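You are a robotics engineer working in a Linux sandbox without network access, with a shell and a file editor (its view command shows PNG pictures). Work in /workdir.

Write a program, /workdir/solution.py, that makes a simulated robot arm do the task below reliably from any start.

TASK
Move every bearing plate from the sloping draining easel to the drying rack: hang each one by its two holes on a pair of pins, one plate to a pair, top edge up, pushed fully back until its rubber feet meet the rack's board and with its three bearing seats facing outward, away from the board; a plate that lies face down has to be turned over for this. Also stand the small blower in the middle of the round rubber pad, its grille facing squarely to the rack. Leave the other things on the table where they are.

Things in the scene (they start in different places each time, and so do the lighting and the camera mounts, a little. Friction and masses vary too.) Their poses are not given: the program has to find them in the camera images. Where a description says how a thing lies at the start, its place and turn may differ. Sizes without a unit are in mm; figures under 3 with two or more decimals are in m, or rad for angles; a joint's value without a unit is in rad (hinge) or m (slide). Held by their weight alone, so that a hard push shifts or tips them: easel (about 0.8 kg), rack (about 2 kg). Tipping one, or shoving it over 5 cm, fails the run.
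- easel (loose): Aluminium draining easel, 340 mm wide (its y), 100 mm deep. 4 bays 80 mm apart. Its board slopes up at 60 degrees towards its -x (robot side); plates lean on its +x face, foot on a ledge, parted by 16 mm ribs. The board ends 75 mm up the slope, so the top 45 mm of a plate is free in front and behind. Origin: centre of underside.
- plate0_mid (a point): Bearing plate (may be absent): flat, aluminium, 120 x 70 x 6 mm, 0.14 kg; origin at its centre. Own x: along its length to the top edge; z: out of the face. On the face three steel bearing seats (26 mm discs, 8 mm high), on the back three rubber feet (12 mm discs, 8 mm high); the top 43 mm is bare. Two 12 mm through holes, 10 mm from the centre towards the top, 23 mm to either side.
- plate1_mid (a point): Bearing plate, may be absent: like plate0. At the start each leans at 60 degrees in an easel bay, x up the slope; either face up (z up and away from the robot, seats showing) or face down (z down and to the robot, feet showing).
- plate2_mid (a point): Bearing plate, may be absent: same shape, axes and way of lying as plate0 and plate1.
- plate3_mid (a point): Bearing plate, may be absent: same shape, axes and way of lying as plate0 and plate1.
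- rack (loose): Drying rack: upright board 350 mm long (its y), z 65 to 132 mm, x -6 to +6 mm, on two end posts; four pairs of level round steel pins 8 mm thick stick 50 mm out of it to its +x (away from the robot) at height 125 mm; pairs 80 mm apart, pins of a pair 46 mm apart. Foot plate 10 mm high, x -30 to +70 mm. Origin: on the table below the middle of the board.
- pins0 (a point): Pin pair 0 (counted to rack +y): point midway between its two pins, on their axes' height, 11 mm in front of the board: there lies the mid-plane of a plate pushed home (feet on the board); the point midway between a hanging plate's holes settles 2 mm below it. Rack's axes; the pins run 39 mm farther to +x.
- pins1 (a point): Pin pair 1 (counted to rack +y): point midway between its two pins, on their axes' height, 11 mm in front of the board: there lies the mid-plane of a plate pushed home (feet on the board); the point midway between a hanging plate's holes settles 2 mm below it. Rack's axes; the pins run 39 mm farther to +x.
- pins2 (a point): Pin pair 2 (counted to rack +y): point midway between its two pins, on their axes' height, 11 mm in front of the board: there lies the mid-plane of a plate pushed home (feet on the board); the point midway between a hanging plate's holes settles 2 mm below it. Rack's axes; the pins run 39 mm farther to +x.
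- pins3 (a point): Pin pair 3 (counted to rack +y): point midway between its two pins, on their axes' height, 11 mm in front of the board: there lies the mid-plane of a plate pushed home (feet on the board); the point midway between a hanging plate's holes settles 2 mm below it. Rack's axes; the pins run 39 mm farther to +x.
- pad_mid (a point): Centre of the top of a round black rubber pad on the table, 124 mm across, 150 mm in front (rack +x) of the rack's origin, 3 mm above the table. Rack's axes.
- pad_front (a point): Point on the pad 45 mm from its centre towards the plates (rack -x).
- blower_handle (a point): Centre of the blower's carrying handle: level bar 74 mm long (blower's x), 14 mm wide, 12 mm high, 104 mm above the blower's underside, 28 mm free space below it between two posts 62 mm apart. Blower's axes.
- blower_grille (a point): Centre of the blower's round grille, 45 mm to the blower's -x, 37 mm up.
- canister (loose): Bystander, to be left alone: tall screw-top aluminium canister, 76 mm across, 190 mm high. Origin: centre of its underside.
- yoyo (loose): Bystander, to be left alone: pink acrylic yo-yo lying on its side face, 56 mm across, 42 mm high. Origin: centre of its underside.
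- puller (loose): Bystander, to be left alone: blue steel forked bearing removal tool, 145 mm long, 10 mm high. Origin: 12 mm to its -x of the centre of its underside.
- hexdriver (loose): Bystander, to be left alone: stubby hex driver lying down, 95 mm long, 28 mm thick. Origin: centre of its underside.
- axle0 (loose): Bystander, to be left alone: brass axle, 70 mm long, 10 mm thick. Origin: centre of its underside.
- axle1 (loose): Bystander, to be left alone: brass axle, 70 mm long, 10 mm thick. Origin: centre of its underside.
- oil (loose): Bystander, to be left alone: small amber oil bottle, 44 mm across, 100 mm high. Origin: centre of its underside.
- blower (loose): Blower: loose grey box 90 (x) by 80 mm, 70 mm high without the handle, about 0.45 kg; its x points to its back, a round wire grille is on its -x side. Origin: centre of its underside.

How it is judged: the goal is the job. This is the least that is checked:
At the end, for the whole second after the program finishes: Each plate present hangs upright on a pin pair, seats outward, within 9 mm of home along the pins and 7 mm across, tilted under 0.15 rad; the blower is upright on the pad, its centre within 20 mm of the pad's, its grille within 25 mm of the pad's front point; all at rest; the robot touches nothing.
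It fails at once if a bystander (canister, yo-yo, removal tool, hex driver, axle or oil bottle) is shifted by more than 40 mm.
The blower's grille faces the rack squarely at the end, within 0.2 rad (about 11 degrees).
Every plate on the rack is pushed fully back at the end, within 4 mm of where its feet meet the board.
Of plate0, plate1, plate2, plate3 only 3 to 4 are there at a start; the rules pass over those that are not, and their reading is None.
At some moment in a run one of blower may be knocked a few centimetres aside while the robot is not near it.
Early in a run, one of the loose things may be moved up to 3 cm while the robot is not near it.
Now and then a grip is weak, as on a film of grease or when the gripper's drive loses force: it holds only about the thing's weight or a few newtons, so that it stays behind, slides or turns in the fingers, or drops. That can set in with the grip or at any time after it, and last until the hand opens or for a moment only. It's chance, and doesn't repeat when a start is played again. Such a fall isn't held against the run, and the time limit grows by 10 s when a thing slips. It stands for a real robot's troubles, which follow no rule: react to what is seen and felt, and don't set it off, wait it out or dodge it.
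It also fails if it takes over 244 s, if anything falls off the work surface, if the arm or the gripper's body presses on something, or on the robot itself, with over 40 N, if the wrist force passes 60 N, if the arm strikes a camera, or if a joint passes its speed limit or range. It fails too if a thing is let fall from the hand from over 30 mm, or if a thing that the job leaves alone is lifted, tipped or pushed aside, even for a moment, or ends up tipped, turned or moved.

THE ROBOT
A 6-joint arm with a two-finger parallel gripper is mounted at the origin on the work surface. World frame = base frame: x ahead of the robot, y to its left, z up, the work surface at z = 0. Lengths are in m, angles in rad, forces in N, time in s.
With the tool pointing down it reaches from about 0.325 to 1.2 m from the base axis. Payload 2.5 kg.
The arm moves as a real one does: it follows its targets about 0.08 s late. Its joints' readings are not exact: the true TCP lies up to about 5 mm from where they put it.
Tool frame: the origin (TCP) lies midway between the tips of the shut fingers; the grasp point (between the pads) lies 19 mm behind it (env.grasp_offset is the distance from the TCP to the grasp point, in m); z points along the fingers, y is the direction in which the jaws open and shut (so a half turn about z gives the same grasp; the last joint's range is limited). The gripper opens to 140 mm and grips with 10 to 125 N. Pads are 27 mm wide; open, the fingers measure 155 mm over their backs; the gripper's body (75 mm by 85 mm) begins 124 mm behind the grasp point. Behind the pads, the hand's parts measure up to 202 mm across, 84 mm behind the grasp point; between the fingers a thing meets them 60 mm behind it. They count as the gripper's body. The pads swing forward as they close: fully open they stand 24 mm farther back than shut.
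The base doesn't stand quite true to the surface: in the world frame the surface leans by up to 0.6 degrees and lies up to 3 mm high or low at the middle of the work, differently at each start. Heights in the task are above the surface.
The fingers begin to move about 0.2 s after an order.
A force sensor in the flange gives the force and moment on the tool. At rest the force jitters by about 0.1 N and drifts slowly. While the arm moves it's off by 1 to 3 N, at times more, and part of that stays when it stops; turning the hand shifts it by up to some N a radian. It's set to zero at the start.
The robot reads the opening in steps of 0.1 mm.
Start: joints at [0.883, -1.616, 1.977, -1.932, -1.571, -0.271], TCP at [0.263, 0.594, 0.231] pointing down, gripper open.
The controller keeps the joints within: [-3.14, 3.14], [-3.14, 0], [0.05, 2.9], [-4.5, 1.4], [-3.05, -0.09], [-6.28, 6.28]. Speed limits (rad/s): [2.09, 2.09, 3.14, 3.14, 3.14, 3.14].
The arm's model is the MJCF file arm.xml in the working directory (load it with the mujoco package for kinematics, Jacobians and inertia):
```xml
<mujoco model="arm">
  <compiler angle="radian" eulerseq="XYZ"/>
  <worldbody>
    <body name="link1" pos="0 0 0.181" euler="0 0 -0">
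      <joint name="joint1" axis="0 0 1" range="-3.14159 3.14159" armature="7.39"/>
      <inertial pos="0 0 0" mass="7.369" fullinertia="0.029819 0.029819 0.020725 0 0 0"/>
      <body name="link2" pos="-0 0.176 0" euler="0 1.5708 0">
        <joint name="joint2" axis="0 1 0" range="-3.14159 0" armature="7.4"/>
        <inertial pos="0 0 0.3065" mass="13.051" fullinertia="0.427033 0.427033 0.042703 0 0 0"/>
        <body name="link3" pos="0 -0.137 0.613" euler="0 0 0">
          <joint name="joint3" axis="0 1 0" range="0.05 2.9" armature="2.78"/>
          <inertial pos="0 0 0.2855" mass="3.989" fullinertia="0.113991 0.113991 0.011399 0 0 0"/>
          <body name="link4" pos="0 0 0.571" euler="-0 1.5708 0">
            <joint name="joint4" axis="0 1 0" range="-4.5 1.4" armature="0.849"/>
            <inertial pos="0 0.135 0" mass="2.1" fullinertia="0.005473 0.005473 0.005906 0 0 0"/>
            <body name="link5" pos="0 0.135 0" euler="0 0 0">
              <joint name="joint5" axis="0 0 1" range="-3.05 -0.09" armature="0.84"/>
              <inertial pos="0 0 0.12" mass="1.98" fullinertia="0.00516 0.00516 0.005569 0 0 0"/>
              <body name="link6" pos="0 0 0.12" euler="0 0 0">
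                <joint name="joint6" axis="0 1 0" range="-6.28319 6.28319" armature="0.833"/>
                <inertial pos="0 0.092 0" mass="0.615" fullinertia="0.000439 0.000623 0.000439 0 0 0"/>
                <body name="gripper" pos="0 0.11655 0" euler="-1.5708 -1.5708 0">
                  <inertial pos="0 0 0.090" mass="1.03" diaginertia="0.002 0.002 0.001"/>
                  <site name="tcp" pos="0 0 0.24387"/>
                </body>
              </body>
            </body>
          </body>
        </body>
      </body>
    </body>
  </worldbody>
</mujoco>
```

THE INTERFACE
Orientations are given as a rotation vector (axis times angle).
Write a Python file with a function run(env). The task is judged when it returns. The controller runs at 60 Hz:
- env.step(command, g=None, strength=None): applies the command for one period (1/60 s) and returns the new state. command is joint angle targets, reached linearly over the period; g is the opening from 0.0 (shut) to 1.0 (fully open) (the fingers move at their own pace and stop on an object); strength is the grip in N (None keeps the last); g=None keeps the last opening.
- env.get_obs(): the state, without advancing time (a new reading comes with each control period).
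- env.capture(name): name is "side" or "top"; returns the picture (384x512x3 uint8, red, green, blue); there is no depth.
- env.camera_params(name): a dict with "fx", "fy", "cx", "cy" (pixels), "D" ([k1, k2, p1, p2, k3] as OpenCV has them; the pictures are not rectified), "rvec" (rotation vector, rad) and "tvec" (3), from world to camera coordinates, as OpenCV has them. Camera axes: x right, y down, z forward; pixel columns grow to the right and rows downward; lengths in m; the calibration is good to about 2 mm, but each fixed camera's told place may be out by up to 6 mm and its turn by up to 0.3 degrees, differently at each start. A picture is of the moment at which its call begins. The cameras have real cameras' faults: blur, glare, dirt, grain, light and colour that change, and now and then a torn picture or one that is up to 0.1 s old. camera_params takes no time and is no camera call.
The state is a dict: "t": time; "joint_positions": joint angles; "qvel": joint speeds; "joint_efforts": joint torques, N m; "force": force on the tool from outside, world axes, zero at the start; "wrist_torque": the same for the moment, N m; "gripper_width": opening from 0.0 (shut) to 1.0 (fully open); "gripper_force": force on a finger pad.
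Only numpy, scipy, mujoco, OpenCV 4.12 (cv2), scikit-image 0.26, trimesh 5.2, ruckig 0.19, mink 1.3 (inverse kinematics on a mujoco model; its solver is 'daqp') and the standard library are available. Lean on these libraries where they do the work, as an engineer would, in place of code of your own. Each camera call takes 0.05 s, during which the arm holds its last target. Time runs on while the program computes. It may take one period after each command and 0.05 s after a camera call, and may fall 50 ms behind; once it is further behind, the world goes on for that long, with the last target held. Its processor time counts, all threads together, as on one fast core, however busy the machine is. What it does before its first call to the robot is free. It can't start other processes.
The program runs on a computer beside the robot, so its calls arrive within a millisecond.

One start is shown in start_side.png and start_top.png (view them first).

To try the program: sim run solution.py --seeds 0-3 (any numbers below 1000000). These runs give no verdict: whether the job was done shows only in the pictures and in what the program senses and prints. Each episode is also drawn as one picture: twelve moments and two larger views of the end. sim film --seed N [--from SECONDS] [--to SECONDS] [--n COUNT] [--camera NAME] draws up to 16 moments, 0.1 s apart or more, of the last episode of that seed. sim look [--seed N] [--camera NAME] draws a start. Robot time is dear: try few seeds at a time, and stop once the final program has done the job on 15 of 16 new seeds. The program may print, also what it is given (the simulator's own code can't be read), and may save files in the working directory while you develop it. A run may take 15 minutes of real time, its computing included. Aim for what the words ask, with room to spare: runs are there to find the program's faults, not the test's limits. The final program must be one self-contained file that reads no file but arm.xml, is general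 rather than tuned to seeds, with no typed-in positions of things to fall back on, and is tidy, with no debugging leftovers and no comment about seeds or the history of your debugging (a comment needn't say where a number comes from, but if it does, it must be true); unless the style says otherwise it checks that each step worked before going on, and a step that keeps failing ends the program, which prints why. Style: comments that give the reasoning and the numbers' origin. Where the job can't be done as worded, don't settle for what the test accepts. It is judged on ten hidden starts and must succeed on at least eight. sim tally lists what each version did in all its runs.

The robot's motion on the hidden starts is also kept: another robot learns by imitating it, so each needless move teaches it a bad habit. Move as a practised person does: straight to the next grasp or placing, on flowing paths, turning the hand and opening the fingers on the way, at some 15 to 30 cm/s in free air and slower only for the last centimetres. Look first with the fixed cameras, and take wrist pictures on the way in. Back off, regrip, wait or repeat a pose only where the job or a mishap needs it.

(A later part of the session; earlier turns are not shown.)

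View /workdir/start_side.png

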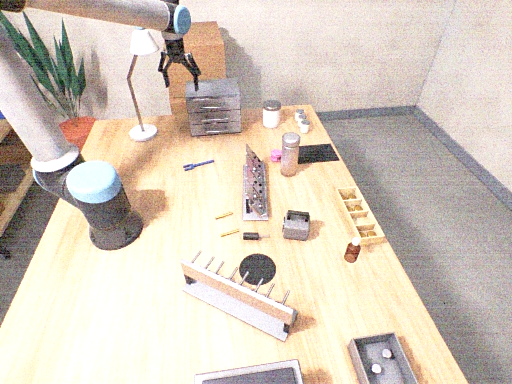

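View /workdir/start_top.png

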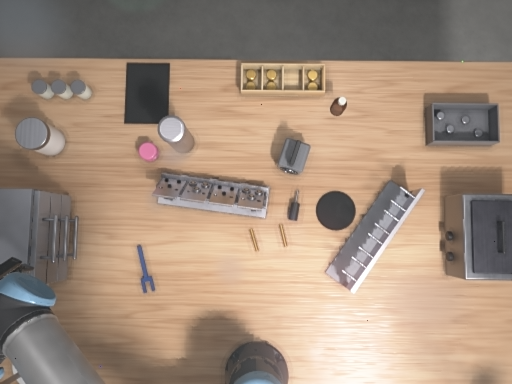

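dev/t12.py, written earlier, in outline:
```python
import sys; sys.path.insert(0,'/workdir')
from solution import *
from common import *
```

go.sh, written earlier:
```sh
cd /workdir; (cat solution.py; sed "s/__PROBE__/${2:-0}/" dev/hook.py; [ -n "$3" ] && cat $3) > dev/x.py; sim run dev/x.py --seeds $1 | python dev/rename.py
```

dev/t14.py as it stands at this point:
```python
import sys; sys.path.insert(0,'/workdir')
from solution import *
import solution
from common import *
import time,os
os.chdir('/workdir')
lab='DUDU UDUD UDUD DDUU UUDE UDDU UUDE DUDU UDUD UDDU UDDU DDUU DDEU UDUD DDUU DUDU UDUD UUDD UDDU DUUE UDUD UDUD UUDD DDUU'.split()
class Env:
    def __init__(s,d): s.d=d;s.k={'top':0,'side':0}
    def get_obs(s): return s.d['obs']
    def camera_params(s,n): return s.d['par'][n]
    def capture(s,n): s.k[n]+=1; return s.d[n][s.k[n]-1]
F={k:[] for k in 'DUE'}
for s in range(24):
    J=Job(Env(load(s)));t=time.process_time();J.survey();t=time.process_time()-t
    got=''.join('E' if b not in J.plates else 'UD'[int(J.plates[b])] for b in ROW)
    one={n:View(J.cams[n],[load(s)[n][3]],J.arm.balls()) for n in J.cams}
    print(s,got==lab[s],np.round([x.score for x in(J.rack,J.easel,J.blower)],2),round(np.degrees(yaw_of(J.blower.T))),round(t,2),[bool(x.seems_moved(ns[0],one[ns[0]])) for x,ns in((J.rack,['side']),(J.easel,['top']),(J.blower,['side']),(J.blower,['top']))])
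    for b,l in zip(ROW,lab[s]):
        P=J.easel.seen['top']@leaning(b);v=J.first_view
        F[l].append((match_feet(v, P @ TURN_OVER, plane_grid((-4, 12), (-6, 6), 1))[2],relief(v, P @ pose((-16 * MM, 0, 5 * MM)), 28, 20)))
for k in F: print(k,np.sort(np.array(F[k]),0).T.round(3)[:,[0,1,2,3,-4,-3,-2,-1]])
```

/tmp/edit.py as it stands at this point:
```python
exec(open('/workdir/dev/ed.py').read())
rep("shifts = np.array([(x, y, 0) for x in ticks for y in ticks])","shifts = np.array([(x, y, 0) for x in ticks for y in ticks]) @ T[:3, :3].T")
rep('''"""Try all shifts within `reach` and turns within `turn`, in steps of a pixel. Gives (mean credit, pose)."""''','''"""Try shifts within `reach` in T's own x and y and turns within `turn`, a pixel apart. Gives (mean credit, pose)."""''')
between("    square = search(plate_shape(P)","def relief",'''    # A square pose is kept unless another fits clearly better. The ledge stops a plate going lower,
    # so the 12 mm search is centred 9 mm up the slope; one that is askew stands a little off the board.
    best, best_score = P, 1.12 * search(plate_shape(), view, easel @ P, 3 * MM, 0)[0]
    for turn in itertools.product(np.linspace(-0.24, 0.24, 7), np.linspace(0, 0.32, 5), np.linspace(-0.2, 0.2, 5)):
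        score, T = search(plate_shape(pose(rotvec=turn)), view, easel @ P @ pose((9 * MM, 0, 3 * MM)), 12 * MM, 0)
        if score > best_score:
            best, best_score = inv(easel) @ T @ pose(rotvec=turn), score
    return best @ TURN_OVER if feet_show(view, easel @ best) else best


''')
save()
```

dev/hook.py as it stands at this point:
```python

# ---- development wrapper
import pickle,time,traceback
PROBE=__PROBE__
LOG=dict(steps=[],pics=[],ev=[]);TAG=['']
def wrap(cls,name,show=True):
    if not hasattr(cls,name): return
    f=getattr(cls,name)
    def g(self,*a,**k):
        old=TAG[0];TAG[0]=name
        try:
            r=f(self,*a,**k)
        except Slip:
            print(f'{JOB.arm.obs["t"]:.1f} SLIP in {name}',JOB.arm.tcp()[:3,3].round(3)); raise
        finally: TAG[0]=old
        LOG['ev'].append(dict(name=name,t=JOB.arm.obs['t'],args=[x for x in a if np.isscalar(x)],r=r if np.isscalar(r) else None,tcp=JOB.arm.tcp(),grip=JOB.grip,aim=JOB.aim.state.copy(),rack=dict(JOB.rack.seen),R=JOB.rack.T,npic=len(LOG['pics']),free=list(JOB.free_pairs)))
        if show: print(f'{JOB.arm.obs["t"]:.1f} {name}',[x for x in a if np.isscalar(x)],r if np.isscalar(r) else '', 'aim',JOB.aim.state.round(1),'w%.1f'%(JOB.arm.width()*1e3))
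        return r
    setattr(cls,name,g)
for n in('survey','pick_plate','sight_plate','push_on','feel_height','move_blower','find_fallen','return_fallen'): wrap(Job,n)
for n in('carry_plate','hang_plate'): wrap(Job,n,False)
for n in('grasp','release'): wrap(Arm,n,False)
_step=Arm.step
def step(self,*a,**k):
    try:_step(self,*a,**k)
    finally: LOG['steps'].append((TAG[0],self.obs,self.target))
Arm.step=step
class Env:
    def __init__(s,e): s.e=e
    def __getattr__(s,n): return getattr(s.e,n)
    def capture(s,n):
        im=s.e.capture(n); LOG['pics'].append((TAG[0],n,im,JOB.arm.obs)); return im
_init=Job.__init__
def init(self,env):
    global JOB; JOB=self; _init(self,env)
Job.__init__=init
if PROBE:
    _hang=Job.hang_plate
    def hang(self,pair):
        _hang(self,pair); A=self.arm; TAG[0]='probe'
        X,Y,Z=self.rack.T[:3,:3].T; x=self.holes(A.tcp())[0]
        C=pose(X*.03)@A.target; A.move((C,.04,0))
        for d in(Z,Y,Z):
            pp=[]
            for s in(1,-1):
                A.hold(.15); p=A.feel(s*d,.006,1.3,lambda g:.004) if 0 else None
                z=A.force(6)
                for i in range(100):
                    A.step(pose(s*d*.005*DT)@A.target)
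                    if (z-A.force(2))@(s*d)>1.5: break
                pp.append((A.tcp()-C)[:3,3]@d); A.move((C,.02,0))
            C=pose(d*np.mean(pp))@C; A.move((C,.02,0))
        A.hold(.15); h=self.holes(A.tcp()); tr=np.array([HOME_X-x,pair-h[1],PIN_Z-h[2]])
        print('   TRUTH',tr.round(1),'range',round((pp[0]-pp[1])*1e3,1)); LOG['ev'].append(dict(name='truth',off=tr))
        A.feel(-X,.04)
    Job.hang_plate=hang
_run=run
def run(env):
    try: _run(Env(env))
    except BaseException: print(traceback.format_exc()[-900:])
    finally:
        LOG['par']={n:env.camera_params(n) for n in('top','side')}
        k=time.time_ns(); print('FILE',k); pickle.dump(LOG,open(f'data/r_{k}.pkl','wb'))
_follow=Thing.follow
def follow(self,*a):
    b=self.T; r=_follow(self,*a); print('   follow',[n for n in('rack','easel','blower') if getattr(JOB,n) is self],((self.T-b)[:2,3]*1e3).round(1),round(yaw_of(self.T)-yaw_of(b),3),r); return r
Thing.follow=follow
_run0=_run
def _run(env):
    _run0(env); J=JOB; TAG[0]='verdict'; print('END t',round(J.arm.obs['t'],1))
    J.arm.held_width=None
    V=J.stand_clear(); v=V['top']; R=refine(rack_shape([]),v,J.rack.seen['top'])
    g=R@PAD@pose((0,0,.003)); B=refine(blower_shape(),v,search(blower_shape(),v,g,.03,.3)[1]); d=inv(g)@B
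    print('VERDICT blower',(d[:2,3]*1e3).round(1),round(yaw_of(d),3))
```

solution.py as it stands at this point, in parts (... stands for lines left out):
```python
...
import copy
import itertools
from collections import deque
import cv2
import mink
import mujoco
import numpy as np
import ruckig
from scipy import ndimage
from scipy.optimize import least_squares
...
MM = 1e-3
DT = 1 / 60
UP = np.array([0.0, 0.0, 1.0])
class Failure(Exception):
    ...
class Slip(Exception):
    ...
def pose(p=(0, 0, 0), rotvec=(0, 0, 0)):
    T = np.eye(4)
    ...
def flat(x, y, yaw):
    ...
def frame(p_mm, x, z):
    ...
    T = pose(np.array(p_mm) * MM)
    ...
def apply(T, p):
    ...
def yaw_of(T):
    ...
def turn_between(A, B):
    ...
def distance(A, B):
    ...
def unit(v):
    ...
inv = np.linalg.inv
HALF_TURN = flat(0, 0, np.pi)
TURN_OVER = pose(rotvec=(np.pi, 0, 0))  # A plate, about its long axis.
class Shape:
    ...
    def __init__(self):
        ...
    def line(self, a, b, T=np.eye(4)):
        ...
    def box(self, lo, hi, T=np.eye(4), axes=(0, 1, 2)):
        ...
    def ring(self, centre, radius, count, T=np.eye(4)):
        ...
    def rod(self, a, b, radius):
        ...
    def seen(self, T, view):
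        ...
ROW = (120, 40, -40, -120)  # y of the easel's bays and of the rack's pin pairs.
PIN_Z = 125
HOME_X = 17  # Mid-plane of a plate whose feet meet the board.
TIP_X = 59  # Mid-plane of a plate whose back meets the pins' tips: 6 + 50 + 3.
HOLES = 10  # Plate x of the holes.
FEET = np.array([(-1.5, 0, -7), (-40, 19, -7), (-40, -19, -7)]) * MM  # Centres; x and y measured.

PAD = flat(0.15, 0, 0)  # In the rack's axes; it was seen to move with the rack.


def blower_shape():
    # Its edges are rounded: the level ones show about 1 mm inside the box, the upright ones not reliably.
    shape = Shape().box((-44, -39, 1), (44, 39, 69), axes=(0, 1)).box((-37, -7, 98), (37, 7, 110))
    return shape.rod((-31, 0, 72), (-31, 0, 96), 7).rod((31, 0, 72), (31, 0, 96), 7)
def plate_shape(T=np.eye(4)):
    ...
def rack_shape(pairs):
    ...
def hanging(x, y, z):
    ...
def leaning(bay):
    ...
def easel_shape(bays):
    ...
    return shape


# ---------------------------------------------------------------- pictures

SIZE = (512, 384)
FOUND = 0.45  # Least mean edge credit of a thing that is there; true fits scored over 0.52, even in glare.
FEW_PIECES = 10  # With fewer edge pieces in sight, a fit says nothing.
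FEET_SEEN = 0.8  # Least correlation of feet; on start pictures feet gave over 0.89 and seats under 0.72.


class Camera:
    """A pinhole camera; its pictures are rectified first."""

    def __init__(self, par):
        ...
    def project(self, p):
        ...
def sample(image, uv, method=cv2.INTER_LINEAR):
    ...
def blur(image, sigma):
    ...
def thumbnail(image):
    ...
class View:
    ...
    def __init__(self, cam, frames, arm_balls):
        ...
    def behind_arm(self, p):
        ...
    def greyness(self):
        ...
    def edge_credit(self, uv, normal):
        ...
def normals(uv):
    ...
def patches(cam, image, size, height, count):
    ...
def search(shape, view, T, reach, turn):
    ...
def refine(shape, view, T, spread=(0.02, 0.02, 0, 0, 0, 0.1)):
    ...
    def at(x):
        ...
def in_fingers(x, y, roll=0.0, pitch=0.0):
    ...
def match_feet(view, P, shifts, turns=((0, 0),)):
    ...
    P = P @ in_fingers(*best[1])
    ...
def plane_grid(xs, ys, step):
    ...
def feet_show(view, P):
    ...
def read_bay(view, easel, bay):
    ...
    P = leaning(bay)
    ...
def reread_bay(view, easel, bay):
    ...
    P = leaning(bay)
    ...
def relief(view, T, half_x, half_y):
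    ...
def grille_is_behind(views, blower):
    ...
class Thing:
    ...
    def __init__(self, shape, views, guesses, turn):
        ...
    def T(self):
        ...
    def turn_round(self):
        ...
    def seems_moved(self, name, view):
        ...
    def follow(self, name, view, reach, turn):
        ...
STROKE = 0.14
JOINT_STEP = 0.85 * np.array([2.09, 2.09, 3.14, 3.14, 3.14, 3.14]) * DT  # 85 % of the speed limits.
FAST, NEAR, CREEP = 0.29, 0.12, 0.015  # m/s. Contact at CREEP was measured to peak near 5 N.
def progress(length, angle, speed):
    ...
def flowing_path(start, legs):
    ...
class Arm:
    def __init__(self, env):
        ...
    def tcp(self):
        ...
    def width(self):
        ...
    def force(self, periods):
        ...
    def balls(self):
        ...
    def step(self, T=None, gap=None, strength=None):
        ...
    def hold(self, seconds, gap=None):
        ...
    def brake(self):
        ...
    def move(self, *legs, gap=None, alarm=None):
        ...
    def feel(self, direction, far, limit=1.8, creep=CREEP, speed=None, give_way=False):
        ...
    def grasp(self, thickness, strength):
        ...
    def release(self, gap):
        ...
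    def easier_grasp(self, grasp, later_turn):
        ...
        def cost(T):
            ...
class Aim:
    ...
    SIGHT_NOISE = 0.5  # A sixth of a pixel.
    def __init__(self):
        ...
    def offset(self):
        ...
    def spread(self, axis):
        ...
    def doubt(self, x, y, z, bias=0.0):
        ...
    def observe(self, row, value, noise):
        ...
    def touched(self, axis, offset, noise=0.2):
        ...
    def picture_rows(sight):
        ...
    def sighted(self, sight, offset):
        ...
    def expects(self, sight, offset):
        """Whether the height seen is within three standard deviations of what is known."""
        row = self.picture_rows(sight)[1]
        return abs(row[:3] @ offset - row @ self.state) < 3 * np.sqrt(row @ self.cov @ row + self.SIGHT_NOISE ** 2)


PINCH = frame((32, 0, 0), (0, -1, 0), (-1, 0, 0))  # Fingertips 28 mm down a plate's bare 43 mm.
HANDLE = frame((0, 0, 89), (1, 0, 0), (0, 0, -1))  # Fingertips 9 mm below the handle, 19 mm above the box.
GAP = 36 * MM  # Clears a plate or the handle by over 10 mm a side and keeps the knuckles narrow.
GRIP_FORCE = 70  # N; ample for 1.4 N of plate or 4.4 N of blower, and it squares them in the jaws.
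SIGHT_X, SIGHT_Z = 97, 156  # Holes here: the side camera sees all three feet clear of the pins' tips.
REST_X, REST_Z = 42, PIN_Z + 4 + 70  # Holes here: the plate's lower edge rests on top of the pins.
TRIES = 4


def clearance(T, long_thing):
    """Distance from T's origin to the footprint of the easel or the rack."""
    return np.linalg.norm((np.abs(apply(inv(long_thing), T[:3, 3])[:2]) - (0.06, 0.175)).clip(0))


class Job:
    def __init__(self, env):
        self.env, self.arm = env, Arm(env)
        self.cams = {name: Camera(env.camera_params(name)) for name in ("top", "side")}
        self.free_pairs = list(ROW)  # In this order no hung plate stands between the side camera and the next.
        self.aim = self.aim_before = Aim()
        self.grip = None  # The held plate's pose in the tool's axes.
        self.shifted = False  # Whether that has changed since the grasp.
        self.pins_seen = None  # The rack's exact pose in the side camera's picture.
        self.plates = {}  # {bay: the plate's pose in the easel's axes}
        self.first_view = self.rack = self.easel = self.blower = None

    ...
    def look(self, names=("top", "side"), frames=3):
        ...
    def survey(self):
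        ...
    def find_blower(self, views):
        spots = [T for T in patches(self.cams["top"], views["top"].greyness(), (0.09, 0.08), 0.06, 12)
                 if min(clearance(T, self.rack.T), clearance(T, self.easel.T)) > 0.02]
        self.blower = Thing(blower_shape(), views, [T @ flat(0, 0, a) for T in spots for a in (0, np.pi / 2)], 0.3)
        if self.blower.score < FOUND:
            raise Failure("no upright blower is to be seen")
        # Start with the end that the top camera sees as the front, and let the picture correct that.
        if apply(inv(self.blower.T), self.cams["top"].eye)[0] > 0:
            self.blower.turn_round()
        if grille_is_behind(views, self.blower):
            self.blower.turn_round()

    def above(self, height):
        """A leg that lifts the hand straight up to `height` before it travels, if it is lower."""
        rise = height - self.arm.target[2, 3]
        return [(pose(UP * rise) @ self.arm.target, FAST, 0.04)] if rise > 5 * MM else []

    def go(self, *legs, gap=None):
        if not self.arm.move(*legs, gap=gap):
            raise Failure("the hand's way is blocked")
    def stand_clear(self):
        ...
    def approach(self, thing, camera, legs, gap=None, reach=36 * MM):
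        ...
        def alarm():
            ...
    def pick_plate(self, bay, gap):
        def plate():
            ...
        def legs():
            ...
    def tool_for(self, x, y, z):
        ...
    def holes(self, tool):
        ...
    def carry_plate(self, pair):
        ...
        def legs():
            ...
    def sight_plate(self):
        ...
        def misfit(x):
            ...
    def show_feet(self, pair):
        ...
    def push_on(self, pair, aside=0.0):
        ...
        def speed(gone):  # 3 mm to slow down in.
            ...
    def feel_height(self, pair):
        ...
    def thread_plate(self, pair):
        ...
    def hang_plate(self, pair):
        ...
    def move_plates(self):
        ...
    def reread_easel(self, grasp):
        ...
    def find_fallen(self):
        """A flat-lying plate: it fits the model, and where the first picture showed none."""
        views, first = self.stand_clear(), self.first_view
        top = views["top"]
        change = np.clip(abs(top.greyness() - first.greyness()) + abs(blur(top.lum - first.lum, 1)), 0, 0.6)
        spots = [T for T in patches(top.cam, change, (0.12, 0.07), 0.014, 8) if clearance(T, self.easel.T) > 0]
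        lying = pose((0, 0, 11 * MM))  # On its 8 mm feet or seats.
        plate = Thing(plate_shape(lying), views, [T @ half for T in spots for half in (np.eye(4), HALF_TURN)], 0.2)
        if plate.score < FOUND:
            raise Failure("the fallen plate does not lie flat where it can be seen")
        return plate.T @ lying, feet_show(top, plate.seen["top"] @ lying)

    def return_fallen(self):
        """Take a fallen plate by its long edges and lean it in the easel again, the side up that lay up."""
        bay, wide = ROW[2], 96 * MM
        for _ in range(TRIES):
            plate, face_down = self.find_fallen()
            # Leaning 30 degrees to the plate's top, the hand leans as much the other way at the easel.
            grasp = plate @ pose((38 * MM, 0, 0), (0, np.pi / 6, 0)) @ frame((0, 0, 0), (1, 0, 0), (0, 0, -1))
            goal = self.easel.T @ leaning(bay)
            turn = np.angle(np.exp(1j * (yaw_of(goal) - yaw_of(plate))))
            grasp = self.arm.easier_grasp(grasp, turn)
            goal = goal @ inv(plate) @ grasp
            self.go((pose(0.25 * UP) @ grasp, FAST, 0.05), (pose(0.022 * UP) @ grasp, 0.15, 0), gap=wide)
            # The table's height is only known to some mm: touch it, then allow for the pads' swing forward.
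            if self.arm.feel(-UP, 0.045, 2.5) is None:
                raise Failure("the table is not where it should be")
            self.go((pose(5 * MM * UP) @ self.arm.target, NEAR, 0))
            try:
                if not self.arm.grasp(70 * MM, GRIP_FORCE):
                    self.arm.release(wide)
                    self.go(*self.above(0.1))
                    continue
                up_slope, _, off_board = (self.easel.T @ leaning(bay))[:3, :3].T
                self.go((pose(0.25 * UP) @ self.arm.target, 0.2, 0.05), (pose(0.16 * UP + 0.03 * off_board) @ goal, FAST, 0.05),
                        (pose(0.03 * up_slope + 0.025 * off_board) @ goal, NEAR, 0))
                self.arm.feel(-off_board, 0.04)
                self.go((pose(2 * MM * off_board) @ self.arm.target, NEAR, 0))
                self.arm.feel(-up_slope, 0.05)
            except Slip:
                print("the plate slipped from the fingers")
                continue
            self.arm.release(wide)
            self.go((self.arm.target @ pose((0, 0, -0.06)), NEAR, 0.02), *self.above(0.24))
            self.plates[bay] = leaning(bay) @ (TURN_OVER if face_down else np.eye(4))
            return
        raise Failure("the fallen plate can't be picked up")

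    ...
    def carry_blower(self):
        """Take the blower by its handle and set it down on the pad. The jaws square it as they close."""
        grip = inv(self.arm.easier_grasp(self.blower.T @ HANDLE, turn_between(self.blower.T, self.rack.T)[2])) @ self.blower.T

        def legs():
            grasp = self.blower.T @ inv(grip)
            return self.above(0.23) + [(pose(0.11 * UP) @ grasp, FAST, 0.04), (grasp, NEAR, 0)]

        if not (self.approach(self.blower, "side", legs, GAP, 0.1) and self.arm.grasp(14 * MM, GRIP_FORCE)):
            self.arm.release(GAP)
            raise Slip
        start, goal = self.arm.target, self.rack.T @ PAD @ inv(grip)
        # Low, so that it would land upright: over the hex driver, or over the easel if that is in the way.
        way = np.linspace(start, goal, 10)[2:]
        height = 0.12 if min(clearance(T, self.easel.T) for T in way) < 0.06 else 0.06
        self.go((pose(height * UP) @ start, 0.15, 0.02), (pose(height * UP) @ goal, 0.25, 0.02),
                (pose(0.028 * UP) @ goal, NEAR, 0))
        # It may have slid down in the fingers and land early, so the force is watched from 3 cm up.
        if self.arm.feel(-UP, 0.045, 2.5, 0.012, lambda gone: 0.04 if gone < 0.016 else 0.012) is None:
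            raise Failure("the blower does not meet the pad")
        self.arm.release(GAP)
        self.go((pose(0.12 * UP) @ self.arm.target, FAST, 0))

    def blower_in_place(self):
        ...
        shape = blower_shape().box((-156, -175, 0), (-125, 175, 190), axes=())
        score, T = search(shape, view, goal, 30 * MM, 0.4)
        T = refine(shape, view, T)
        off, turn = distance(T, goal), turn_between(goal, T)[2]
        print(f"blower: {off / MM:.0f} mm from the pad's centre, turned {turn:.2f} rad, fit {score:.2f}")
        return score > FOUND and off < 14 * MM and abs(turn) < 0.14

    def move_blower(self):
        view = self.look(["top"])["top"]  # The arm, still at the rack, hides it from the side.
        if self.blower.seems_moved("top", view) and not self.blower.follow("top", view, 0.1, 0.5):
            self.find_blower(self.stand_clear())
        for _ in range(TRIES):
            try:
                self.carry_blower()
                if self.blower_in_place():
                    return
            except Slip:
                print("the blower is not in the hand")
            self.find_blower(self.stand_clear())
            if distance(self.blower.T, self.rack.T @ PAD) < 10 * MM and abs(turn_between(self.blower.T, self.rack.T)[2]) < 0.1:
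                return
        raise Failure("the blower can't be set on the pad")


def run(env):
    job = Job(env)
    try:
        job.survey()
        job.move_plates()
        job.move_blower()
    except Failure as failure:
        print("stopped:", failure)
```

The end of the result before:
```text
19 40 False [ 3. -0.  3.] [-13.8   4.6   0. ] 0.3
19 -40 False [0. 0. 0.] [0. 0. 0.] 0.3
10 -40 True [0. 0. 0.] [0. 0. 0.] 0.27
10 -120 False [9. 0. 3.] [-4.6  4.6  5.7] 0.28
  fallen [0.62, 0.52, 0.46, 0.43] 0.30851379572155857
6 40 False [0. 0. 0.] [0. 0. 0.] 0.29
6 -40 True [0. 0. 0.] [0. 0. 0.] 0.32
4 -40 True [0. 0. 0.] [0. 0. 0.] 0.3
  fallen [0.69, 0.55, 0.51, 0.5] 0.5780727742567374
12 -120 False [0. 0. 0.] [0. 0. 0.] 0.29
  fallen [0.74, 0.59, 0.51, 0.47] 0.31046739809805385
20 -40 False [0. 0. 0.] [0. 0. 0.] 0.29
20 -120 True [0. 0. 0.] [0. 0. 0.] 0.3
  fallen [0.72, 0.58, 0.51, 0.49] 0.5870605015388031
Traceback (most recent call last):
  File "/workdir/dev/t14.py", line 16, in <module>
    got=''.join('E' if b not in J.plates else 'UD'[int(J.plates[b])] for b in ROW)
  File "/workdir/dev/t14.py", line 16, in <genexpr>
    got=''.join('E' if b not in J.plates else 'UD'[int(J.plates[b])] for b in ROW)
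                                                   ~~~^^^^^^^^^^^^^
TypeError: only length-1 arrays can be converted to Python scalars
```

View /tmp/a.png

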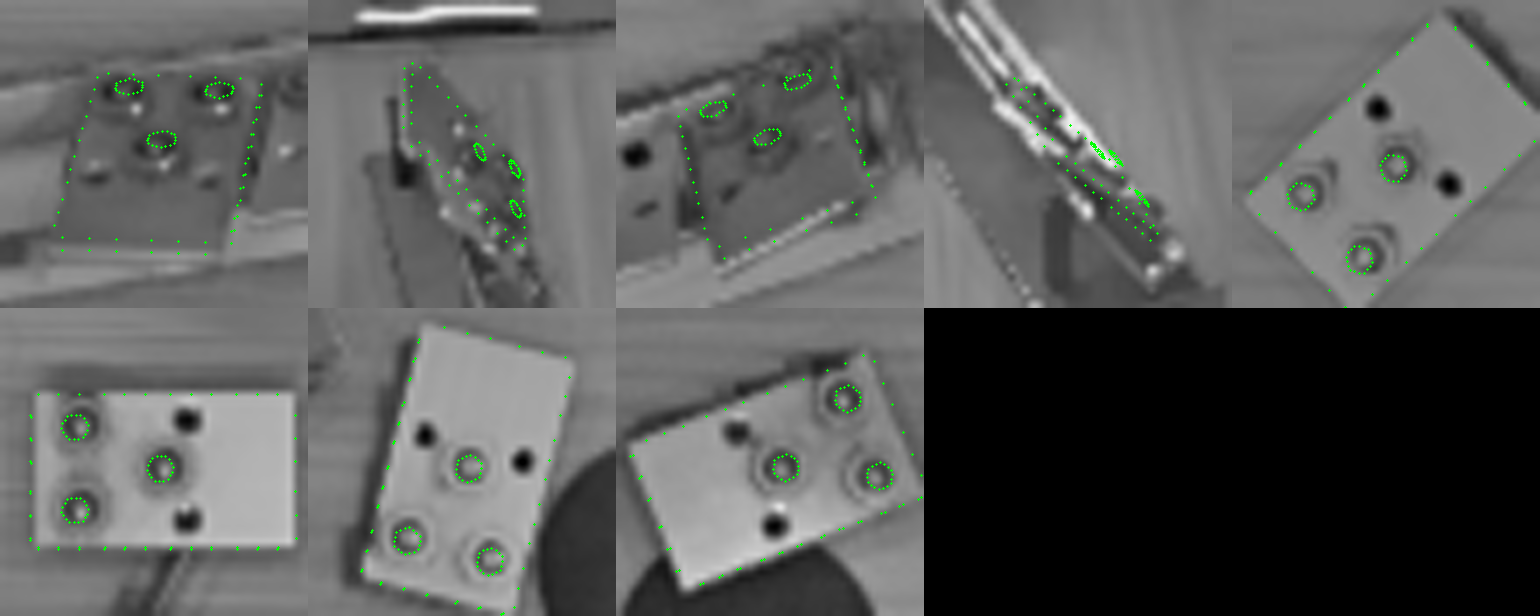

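```bash
cd /workdir; sed -i "s/int(J.plates\[b\])/int(J.plates[b][2,2]<0)/" dev/t14.py; (cd dev; OMP_NUM_THREADS=1 python t14.py | grep -c "^[0-9]* True.*False, False, False, False"); cat >> dev/drop.py <<'E'
_bstep=Arm.step; SB=dict(n=0)
def bstep(self,T=None,gap=None,strength=None):
    if TAG[0]=='move_blower' and (self.held_width or SB['n']>=70) and SB['n']<90:
        SB['n']+=1
        if SB['n']==70: print('INJECT blower')
        if SB['n']>=70: gap=.022 if SB['n']<89 else 0.0
    _bstep(self,T,gap,strength)
Arm.step=bstep
E
time bash dev/go.sh 19,10,3,22 0 dev/drop.py | grep -v "sight_plate.*True\|push_on.*True\|feel_h" | cut -c1-170
```

```text
24
seed 19: stopped at 53.93 s: the arm or the gripper's body pressed on something with over 40 N (gripper body on canister_c2) (53.93 s, 0.81 s of it while the program comp
  peaks (forces smoothed over 0.04 s; joint_speed as a share of its limit): {'wrist_N': 42.46, 'joint_speed': 0.65}
  printed:
    0.0 survey []  aim [0. 0. 0. 0. 1.] w140.0
    3.4 pick_plate [120, 0.036000000000000004] True aim [0. 0. 0. 0. 1.] w3.4
    16.7 pick_plate [40, 0.036000000000000004] True aim [5.4 2.4 2.6 0.2 1.6] w3.4
    INJECT 20
    17.6 SLIP in carry_plate [0.375 0.311 0.274]
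    the plate slipped from the fingers
    22.8 pick_plate [40, 0.05600000000000001] True aim [5.4 2.4 2.6 0.2 1.6] w3.5
    33.1 pick_plate [-40, 0.05600000000000001] True aim [ 4.6 -6.5  2.   0.2  1.7] w3.4
    the plate may have shifted in the fingers
       follow ['blower'] [39.7 23.9] -0.245 True
    something seems to have moved; looking again
       follow ['blower'] [9.9 8.3] -0.115 True
    the hand met something in its way
    the blower is not in the hand
    ^^^
      File "/workdir/dev/x.py", line 808, in approach
        if self.arm.move(*legs(), gap=gap, alarm=alarm):
           ~~~~~~~~~~~~~^^^^^^^^^^^^^^^^^^^^^^^^^^^^^^^
      File "/workdir/dev/x.py", line 601, in move
        self.step(back)
        ~~~~~~~~~^^^^^^
      File "/workdir/dev/x.py", line 1253, in bstep
        _bstep(self,T,gap,strength)
        ~~~~~~^^^^^^^^^^^^^^^^^^^^^
      File "/workdir/dev/x.py", line 1245, in astep
        _astep(self,T,gap,strength)
        ~~~~~~^^^^^^^^^^^^^^^^^^^^^
      File "/workdir/dev/x.py", line 1183, in step
        try:_step(self,*a,**k)
            ~~~~~^^^^^^^^^^^^^
      File "/workdir/dev/x.py", line 569, in step
        self.obs = self.env.step(joints, None if gap is None else gap / STROKE, strength)
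                   ~~~~~~~~~~~~~^^^^^^^^^^^^^^^^^^^^^^^^^^^^^^^^^^^^^^^^^^^^^^^^^^^^^^^^^
    Over: ended
seed 10: ran (110.26 s, 1.01 s of it while the program computed)
  peaks (forces smoothed over 0.04 s; joint_speed as a share of its limit): {'wrist_N': 11.93, 'joint_speed': 0.84}
  printed:
    0.0 survey []  aim [0. 0. 0. 0. 1.] w140.0
    3.3 pick_plate [120, 0.036000000000000004] True aim [0. 0. 0. 0. 1.] w3.5
    18.1 pick_plate [40, 0.036000000000000004] True aim [ 2.3 -5.4  1.8  0.2  1.2] w3.5
    INJECT 75
    19.9 SLIP in carry_plate [0.401 0.126 0.292]
    the plate slipped from the fingers
    25.9 pick_plate [-40, 0.05600000000000001] True aim [ 2.3 -5.4  1.8  0.2  1.2] w3.5
    31.4 push_on [40] False aim [4.1 5.9 1.7 0.1 1.1] w3.5
    the holes miss the pins
    42.3 pick_plate [-120, 0.05600000000000001] True aim [3.9 5.9 0.9 0.2 1.5] w3.1
    the plate may have shifted in the fingers
    57.8 find_fallen []  aim [3.  5.2 1.5 0.1 1.2] w36.0
    74.9 return_fallen []  aim [3.  5.2 1.5 0.1 1.2] w96.0
    78.0 pick_plate [-40, 0.05600000000000001] True aim [3.9 5.9 0.9 0.2 1.5] w3.3
       follow ['blower'] [39.  68.6] 0.283 True
    INJECT blower
    the blower is not in the hand
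    blower: 3 mm from the pad's centre, turned 0.00 rad, fit 0.60
    104.4 move_blower []  aim [2.8 3.4 1.4 0.2 1. ] w36.0
    END t 104.4
    VERDICT blower [2.3 1.1] 0.025
    FILE 1799218322037434148
seed 3: stopped at 64.64 s: the force at the wrist passed 60 N (64.64 s, 0.75 s of it while the program computed)
  peaks (forces smoothed over 0.04 s; joint_speed as a share of its limit): {'wrist_N': 70.42, 'joint_speed': 0.54}
  printed:
    0.0 survey []  aim [0. 0. 0. 0. 1.] w140.0
    3.5 pick_plate [120, 0.036000000000000004] True aim [0. 0. 0. 0. 1.] w3.3
    the plate may have shifted in the fingers
    20.2 pick_plate [40, 0.036000000000000004] True aim [0. 0. 0. 0. 1.] w3.3
    INJECT 20
    21.2 SLIP in carry_plate [0.494 0.347 0.274]
    the plate slipped from the fingers
    26.7 pick_plate [-40, 0.05600000000000001] True aim [0. 0. 0. 0. 1.] w3.2
    the plate may have shifted in the fingers
    43.3 pick_plate [-120, 0.05600000000000001] True aim [0. 0. 0. 0. 1.] w3.3
    the plate may have shifted in the fingers
    60.5 find_fallen []  aim [-0.4 -0.4  0.8 -0.1  0.7] w36.0
    ^^^^^^^^^^^^^^^^^^^^^^^^^^^^^^^
      File "/workdir/dev/x.py", line 789, in go
        if not self.arm.move(*legs, gap=gap):
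               ~~~~~~~~~~~~~^^^^^^^^^^^^^^^^
      File "/workdir/dev/x.py", line 601, in move
        self.step(back)
        ~~~~~~~~~^^^^^^
      File "/workdir/dev/x.py", line 1253, in bstep
        _bstep(self,T,gap,strength)
        ~~~~~~^^^^^^^^^^^^^^^^^^^^^
      File "/workdir/dev/x.py", line 1245, in astep
        _astep(self,T,gap,strength)
        ~~~~~~^^^^^^^^^^^^^^^^^^^^^
      File "/workdir/dev/x.py", line 1183, in step
        try:_step(self,*a,**k)
            ~~~~~^^^^^^^^^^^^^
      File "/workdir/dev/x.py", line 569, in step
        self.obs = self.env.step(joints, None if gap is None else gap / STROKE, strength)
                   ~~~~~~~~~~~~~^^^^^^^^^^^^^^^^^^^^^^^^^^^^^^^^^^^^^^^^^^^^^^^^^^^^^^^^^
    Over: ended
seed 22: ran (100.34 s, 1.07 s of it while the program computed)
  peaks (forces smoothed over 0.04 s; joint_speed as a share of its limit): {'wrist_N': 14.9, 'joint_speed': 0.54}
  printed:
    0.0 survey []  aim [0. 0. 0. 0. 1.] w140.0
    3.6 pick_plate [120, 0.036000000000000004] True aim [0. 0. 0. 0. 1.] w3.2
    something seems to have moved; looking again
       follow ['rack'] [-10.7  12.1] 0.001 True
    17.4 pick_plate [40, 0.036000000000000004] True aim [-1.8 -3.6 -3.7  0.2  1.4] w3.2
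    INJECT 75
    19.3 SLIP in carry_plate [0.495 0.059 0.29 ]
    the plate slipped from the fingers
    26.0 pick_plate [-40, 0.05600000000000001] True aim [-1.8 -3.6 -3.7  0.2  1.4] w3.2
    36.6 pick_plate [-120, 0.05600000000000001] True aim [-0.8  0.9 -3.5  0.1  1.5] w3.3
    47.9 find_fallen []  aim [-0.2  0.2 -3.3  0.1  1.5] w36.0
    66.1 return_fallen []  aim [-0.2  0.2 -3.3  0.1  1.5] w96.0
    something seems to have moved; looking again
       follow ['easel'] [1.9 2.2] -0.001 True
    69.6 pick_plate [-40, 0.05600000000000001] True aim [-0.2  0.2 -3.3  0.1  1.5] w3.3
    INJECT blower
    the blower is not in the hand
    blower: 8 mm from the pad's centre, turned 0.00 rad, fit 0.69
    94.7 move_blower []  aim [-1.9 -1.9 -2.9  0.1  1. ] w36.0
    END t 94.7
    VERDICT blower [-0.2 -1.2] -0.025
    FILE 1799218285909376978
seed 3 drawn, picture: /workdir/pics/film_59_3.png
seed 10 drawn, picture: /workdir/pics/film_59_10.png
seed 19 drawn, picture: /workdir/pics/film_59_19.png
seed 22 drawn, picture: /workdir/pics/film_59_22.png
4 run

real	5m27.291s
user	0m0.093s
sys	0m0.051s
```

```bash
cd /workdir; sim film --seed 19 --from 44 --to 54 --n 12 --camera side; sim film --seed 3 --from 59 --to 64.6 --n 8 --camera side; cd dev; cat > t24.py <<'E'
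from t12 import *
import os;os.chdir('/workdir')
L=pickle.load(open('data/r_3.pkl','rb')) if 0 else None
E
ls -t ../data | head -5; ls -t ../pics | head -3
```

View /workdir/pics/film_59_19.png

View /workdir/pics/film_59_3.png

```text
picture: /workdir/pics/part_1_19.png
picture: /workdir/pics/part_2_3.png
r_10.pkl
r_22.pkl
r_20.pkl
r_12.pkl
r_4.pkl
part_2_3.png
part_1_19.png
film_59_22.png
```

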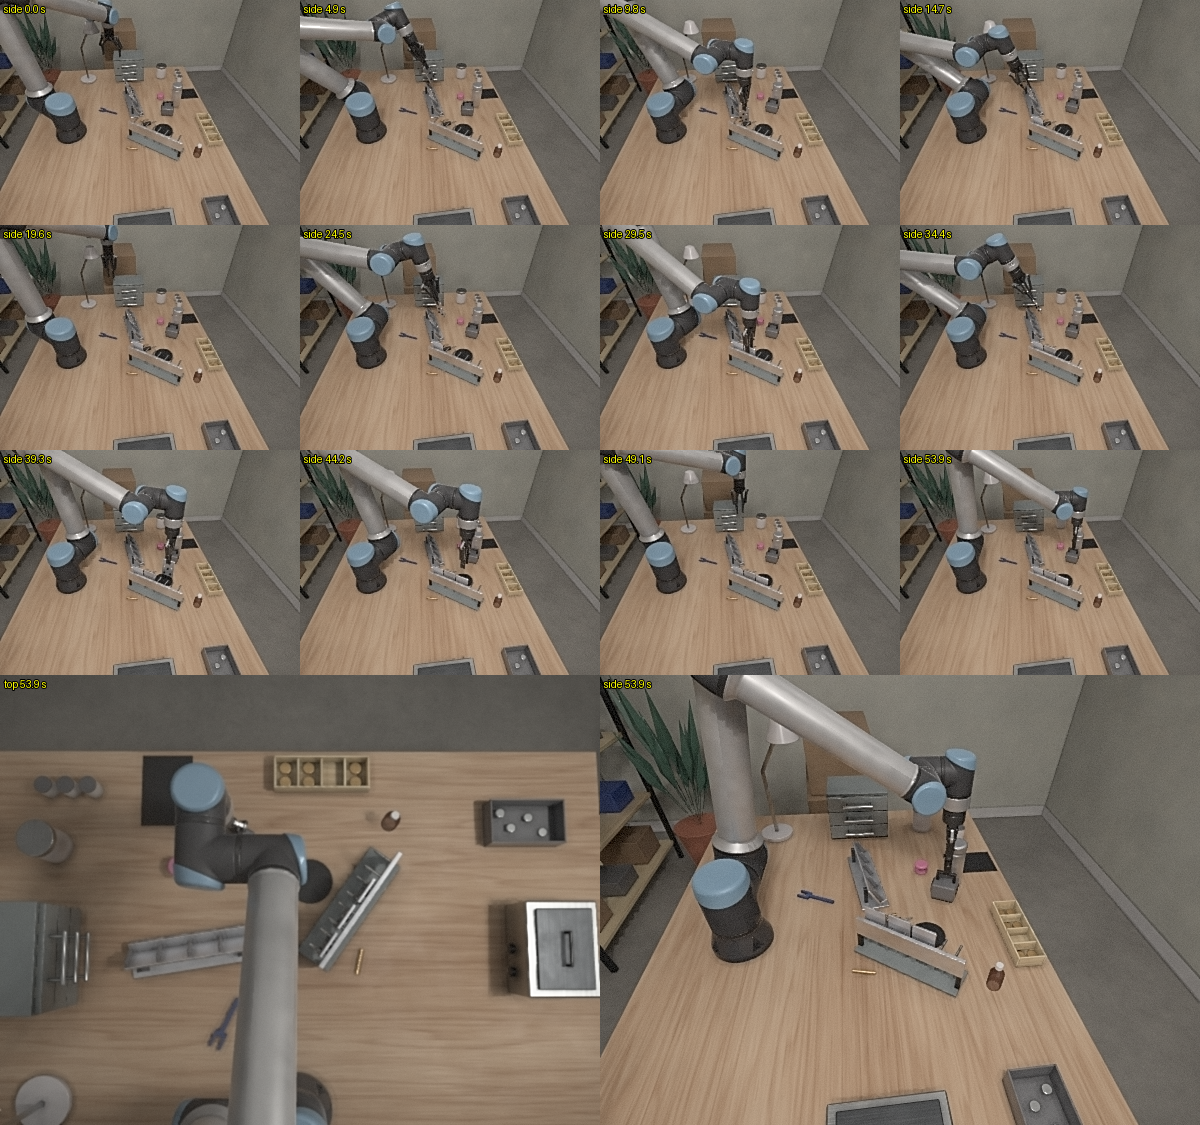

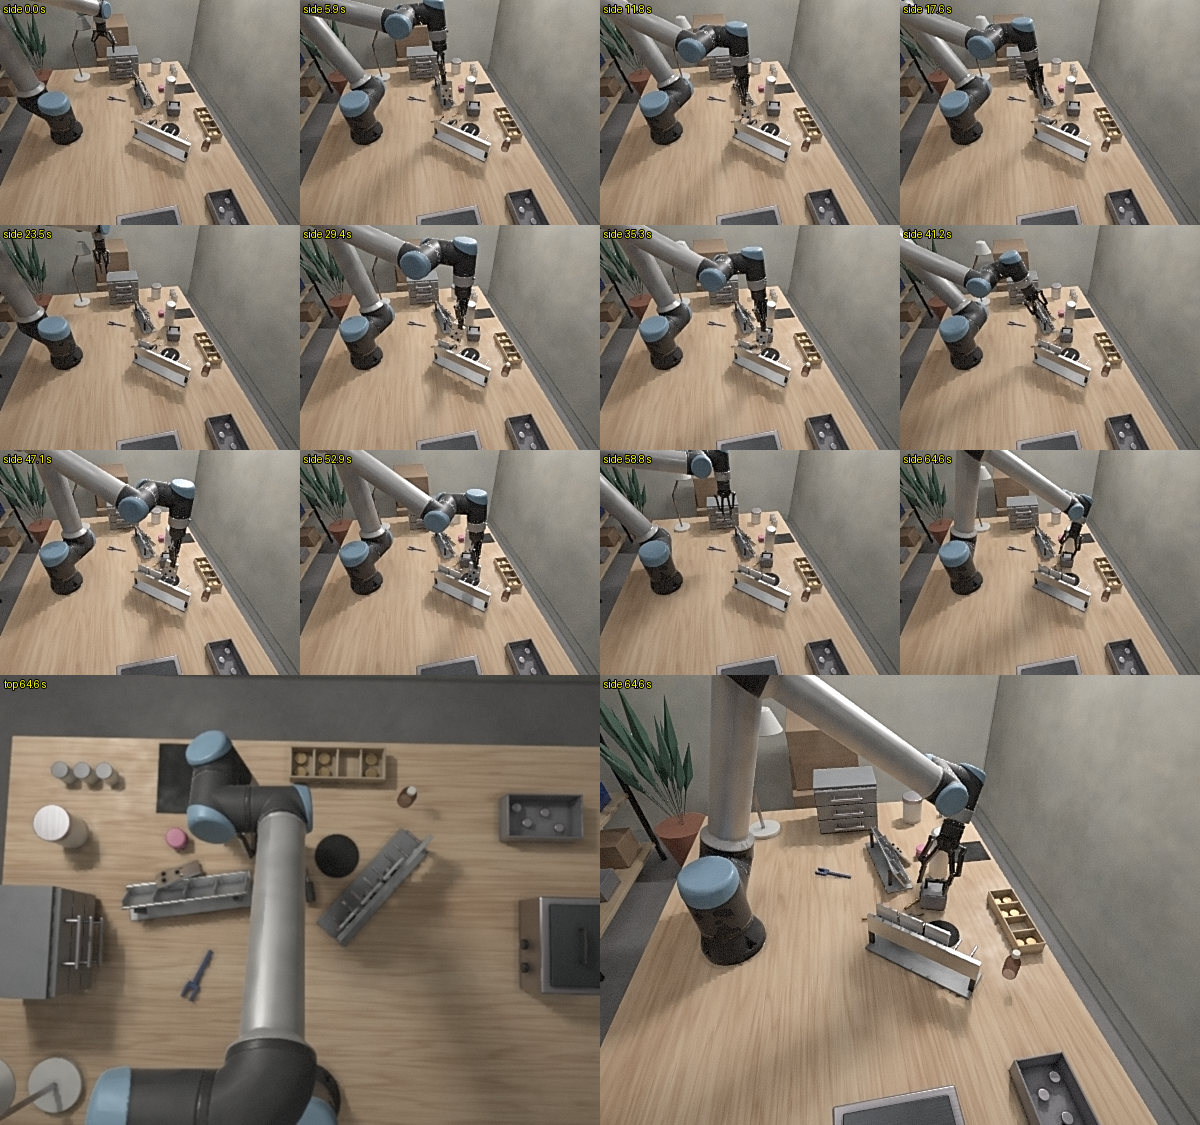

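```bash
cd /workdir; cat > /tmp/edit.py <<'E'
exec(open('/workdir/dev/ed.py').read())
rep("PAD = flat(0.15","CANISTER = Shape().ring((0, 0, 190), 35, 12).rod((0, 0, 10), (0, 0, 180), 38)  # Its lid's rim is rounded.\nPAD = flat(0.15")
rep('''class Job:
''','''def hand_room(tool, gap, posts):
    """The least room (m) between the hand and upright cylinders (x, y, radius, height).

    The hand is taken as a wedge that widens from the pads to the knuckles and the body.
    """
    room = np.inf
    for back in np.arange(0, 0.26, 0.01):
        half_x, half_y = min(0.014 + 0.17 * back, 0.045), min(gap / 2 + 0.008 + 0.55 * back, 0.1)
        points = apply(tool, [(x, y, -back) for x in (-half_x, 0, half_x) for y in np.linspace(-half_y, half_y, 9)])
        for x, y, radius, height in posts:
            room = min(room, np.maximum(np.hypot(*(points[:, :2] - (x, y)).T) - radius, points[:, 2] - height).min())
    return room


def roomy(grasps, gap, posts):
    """The first of the grasps that leaves 15 mm of room, more than the cameras' error, or else the roomiest."""
    return max(grasps, key=lambda tool: min(hand_room(tool, gap, posts), 15 * MM))


class Job:
''')
rep("self.easel = self.blower = None","self.easel = self.blower = self.canister = None")
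rep('''            self.blower.turn_round()

    def above''','''            self.blower.turn_round()
        # The canister is the one bystander that stands higher than the blower's handle.
        spots = [T for T in patches(self.cams["top"], views["top"].greyness(), (0.07, 0.07), 0.19, 16)
                 if 0.06 < distance(T, self.blower.T) < 0.35 and clearance(T, self.easel.T) > 0]
        canister = Thing(CANISTER, views, [T @ flat(x, y, 0) for T in spots for x in (-0.015, 0.015) for y in (-0.015, 0.015)], 0)
        self.canister = canister if canister.score > SURELY_FOUND else None

    def canister_post(self):
        return [(*self.canister.T[:2, 3], 0.038, 0.19)] if self.canister else []

    def above''')
rep("FEW_PIECES = 10","SURELY_FOUND = 0.58  # The same for a thing that need not be there.\nFEW_PIECES = 10")
rep('''        top = views["top"]
        change''','''        top = views["top"]
        self.find_blower(views)
        change''')
rep('''0.014, 8) if clearance(T, self.easel.T) > 0]''','''0.014, 8)
                 if clearance(T, self.easel.T) > 0 and distance(T, self.blower.T) > 0.06]''')
rep('''        if plate.score < FOUND:''','''        if plate.score < SURELY_FOUND:''')
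rep('''            grasp = plate @ pose((38 * MM, 0, 0), (0, np.pi / 6, 0)) @ frame((0, 0, 0), (1, 0, 0), (0, 0, -1))
''','''            posts = self.canister_post() + [(*self.blower.T[:2, 3], 0.055, 0.07), (*self.blower.T[:2, 3], 0.037, 0.11)]
            for y in np.linspace(-0.16, 0.16, 12):
                posts += [(*apply(self.rack.T, (0.025, y, 0))[:2], 0.033, 0.175), (*apply(self.easel.T, (0, y, 0))[:2], 0.04, 0.09)]
            grasp = roomy([plate @ pose((38 * MM, 0, 0), (0, lean, 0)) @ DOWN for lean in (0.52, 0.26, 0)], wide, posts)
            if hand_room(grasp, wide, posts) < 0:
                raise Failure("there is no room for the hand at the fallen plate")
''')
rep("HANDLE = frame((0, 0, 89), (1, 0, 0), (0, 0, -1))  # Fingertips 9 mm below the handle, 19 mm above the box.",
"DOWN = frame((0, 0, 0), (1, 0, 0), (0, 0, -1))\nHANDLE = pose((0, 0, 104 * MM))\nHANDLE_DEPTH = pose((0, 0, 15 * MM))  # Fingertips 9 mm below the handle, 19 mm above the box.")
rep('''        grip = inv(self.arm.easier_grasp(self.blower.T @ HANDLE, turn_between(self.blower.T, self.rack.T)[2])) @ self.blower.T

        def legs():
            grasp = self.blower.T @ inv(grip)
            return self.above(0.23) + [(pose(0.11 * UP) @ grasp, FAST, 0.04), (grasp, NEAR, 0)]
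''','''        # Beside the canister the hand leans along the handle, so that its knuckles pass it.
        grasps = [self.blower.T @ HANDLE @ pose(rotvec=(0, lean, 0)) @ DOWN @ HANDLE_DEPTH for lean in (0, -0.3, 0.3, -0.6, 0.6)]
        grasp = roomy(grasps, GAP, self.canister_post())
        grip = inv(self.arm.easier_grasp(grasp, turn_between(self.blower.T, self.rack.T)[2])) @ self.blower.T

        def legs():
            tool = self.blower.T @ inv(grip)
            return self.above(0.23) + [(pose(0.125 * UP) @ tool, FAST, 0.04), (tool, NEAR, 0)]
''')
rep('''        self.go((pose(height * UP) @ start,''','''        lift = height * UP
        if self.canister and distance(self.canister.T, self.blower.T) < 0.12:  # Its corners need 60 mm to swing round.
            lift = lift + 0.02 * unit((self.blower.T - self.canister.T)[:3, 3])
        self.go((pose(lift) @ start,''')
rep('''        if self.blower.seems_moved("top", view) and not self.blower.follow("top", view, 0.1, 0.5):
            self.find_blower(self.stand_clear())
''','''        if self.blower.seems_moved("top", view) and not self.blower.follow("top", view, 0.1, 0.5):
            self.find_blower(self.stand_clear())
        elif self.canister and self.canister.seems_moved("top", view):
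            self.canister.follow("top", view, 36 * MM, 0)
''')
save()
E
python /tmp/edit.py; cd dev; sed -i "s/round(t,2),/round(t,2),J.canister and (round(float(J.canister.score),2),J.canister.T[:2,3].round(3).tolist()),/" t14.py; OMP_NUM_THREADS=1 python t14.py | head -24
python - <<'E'
s=open('hook.py').read()
s=s.replace("def run(env):\n    try: _run","def run(env):\n    LOG['par']={n:env.camera_params(n) for n in('top','side')}\n    try: _run").replace("        LOG['par']={n:env.camera_params(n) for n in('top','side')}\n        k=","        k=").replace("[-900:]","[-500:]")
s+='''_inf=in_fingers
_sp=Job.sight_plate
def sp(self):
    g=self.grip; w=self.arm.weakened; r=_sp(self)
    if g is not self.grip: d=inv(g)@self.grip; print('   shift',(d[:3,3]*1e3).round(1),cv2.Rodrigues(d[:3,:3])[0].ravel().round(3),'weak',w)
    return r
Job.sight_plate=sp
'''
open('hook.py','w').write(s)
E
```

```text
0 True [0.73 0.63 0.57] -19 1.02 (0.66, [0.734, 0.225]) [False, False, False, False]
1 True [0.72 0.67 0.7 ] -18 0.96 (0.67, [0.733, 0.266]) [False, False, False, False]
2 True [0.69 0.68 0.64] 33 0.94 (0.67, [0.722, 0.198]) [False, False, False, False]
3 True [0.7  0.69 0.66] -14 0.95 (0.71, [0.719, 0.228]) [False, False, False, False]
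4 True [0.73 0.65 0.65] 33 0.93 (0.71, [0.716, 0.222]) [False, False, False, False]
5 True [0.65 0.65 0.62] -26 0.94 (0.64, [0.716, 0.266]) [False, False, False, False]
6 True [0.75 0.66 0.69] 8 0.97 (0.72, [0.781, 0.216]) [False, False, False, False]
7 True [0.69 0.66 0.65] -33 0.9 (0.65, [0.776, 0.274]) [False, False, False, False]
8 True [0.73 0.65 0.67] -16 0.88 (0.75, [0.766, 0.247]) [False, False, False, False]
9 True [0.68 0.62 0.63] 17 0.98 (0.63, [0.766, 0.216]) [False, False, False, False]
10 True [0.66 0.69 0.64] -6 0.93 (0.73, [0.773, 0.258]) [False, False, False, False]
11 True [0.59 0.6  0.56] -31 0.95 None [False, False, False, False]
12 True [0.7  0.64 0.63] 23 0.92 (0.69, [0.763, 0.252]) [False, False, False, False]
13 True [0.72 0.7  0.62] 21 1.0 (0.74, [0.742, 0.224]) [False, False, False, False]
14 True [0.71 0.68 0.63] 20 1.02 (0.71, [0.741, 0.227]) [False, False, False, False]
15 True [0.71 0.6  0.58] 11 0.89 (0.7, [0.769, 0.227]) [False, False, False, False]
16 True [0.71 0.65 0.65] 21 0.84 (0.7, [0.752, 0.206]) [False, False, False, False]
17 True [0.7  0.71 0.63] 31 0.87 (0.67, [0.707, 0.228]) [False, False, False, False]
18 True [0.69 0.62 0.61] 45 0.92 (0.65, [0.711, 0.256]) [False, False, False, False]
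19 True [0.73 0.63 0.63] -9 0.95 (0.71, [0.74, 0.221]) [False, False, False, False]
20 True [0.73 0.61 0.63] 4 1.02 (0.7, [0.715, 0.255]) [False, False, False, False]
21 True [0.69 0.64 0.63] 36 0.93 (0.66, [0.75, 0.264]) [False, False, False, False]
22 True [0.66 0.7  0.66] -43 0.9 (0.7, [0.748, 0.217]) [False, False, False, False]
23 True [0.71 0.68 0.62] 15 0.93 (0.66, [0.735, 0.214]) [False, False, False, False]
```

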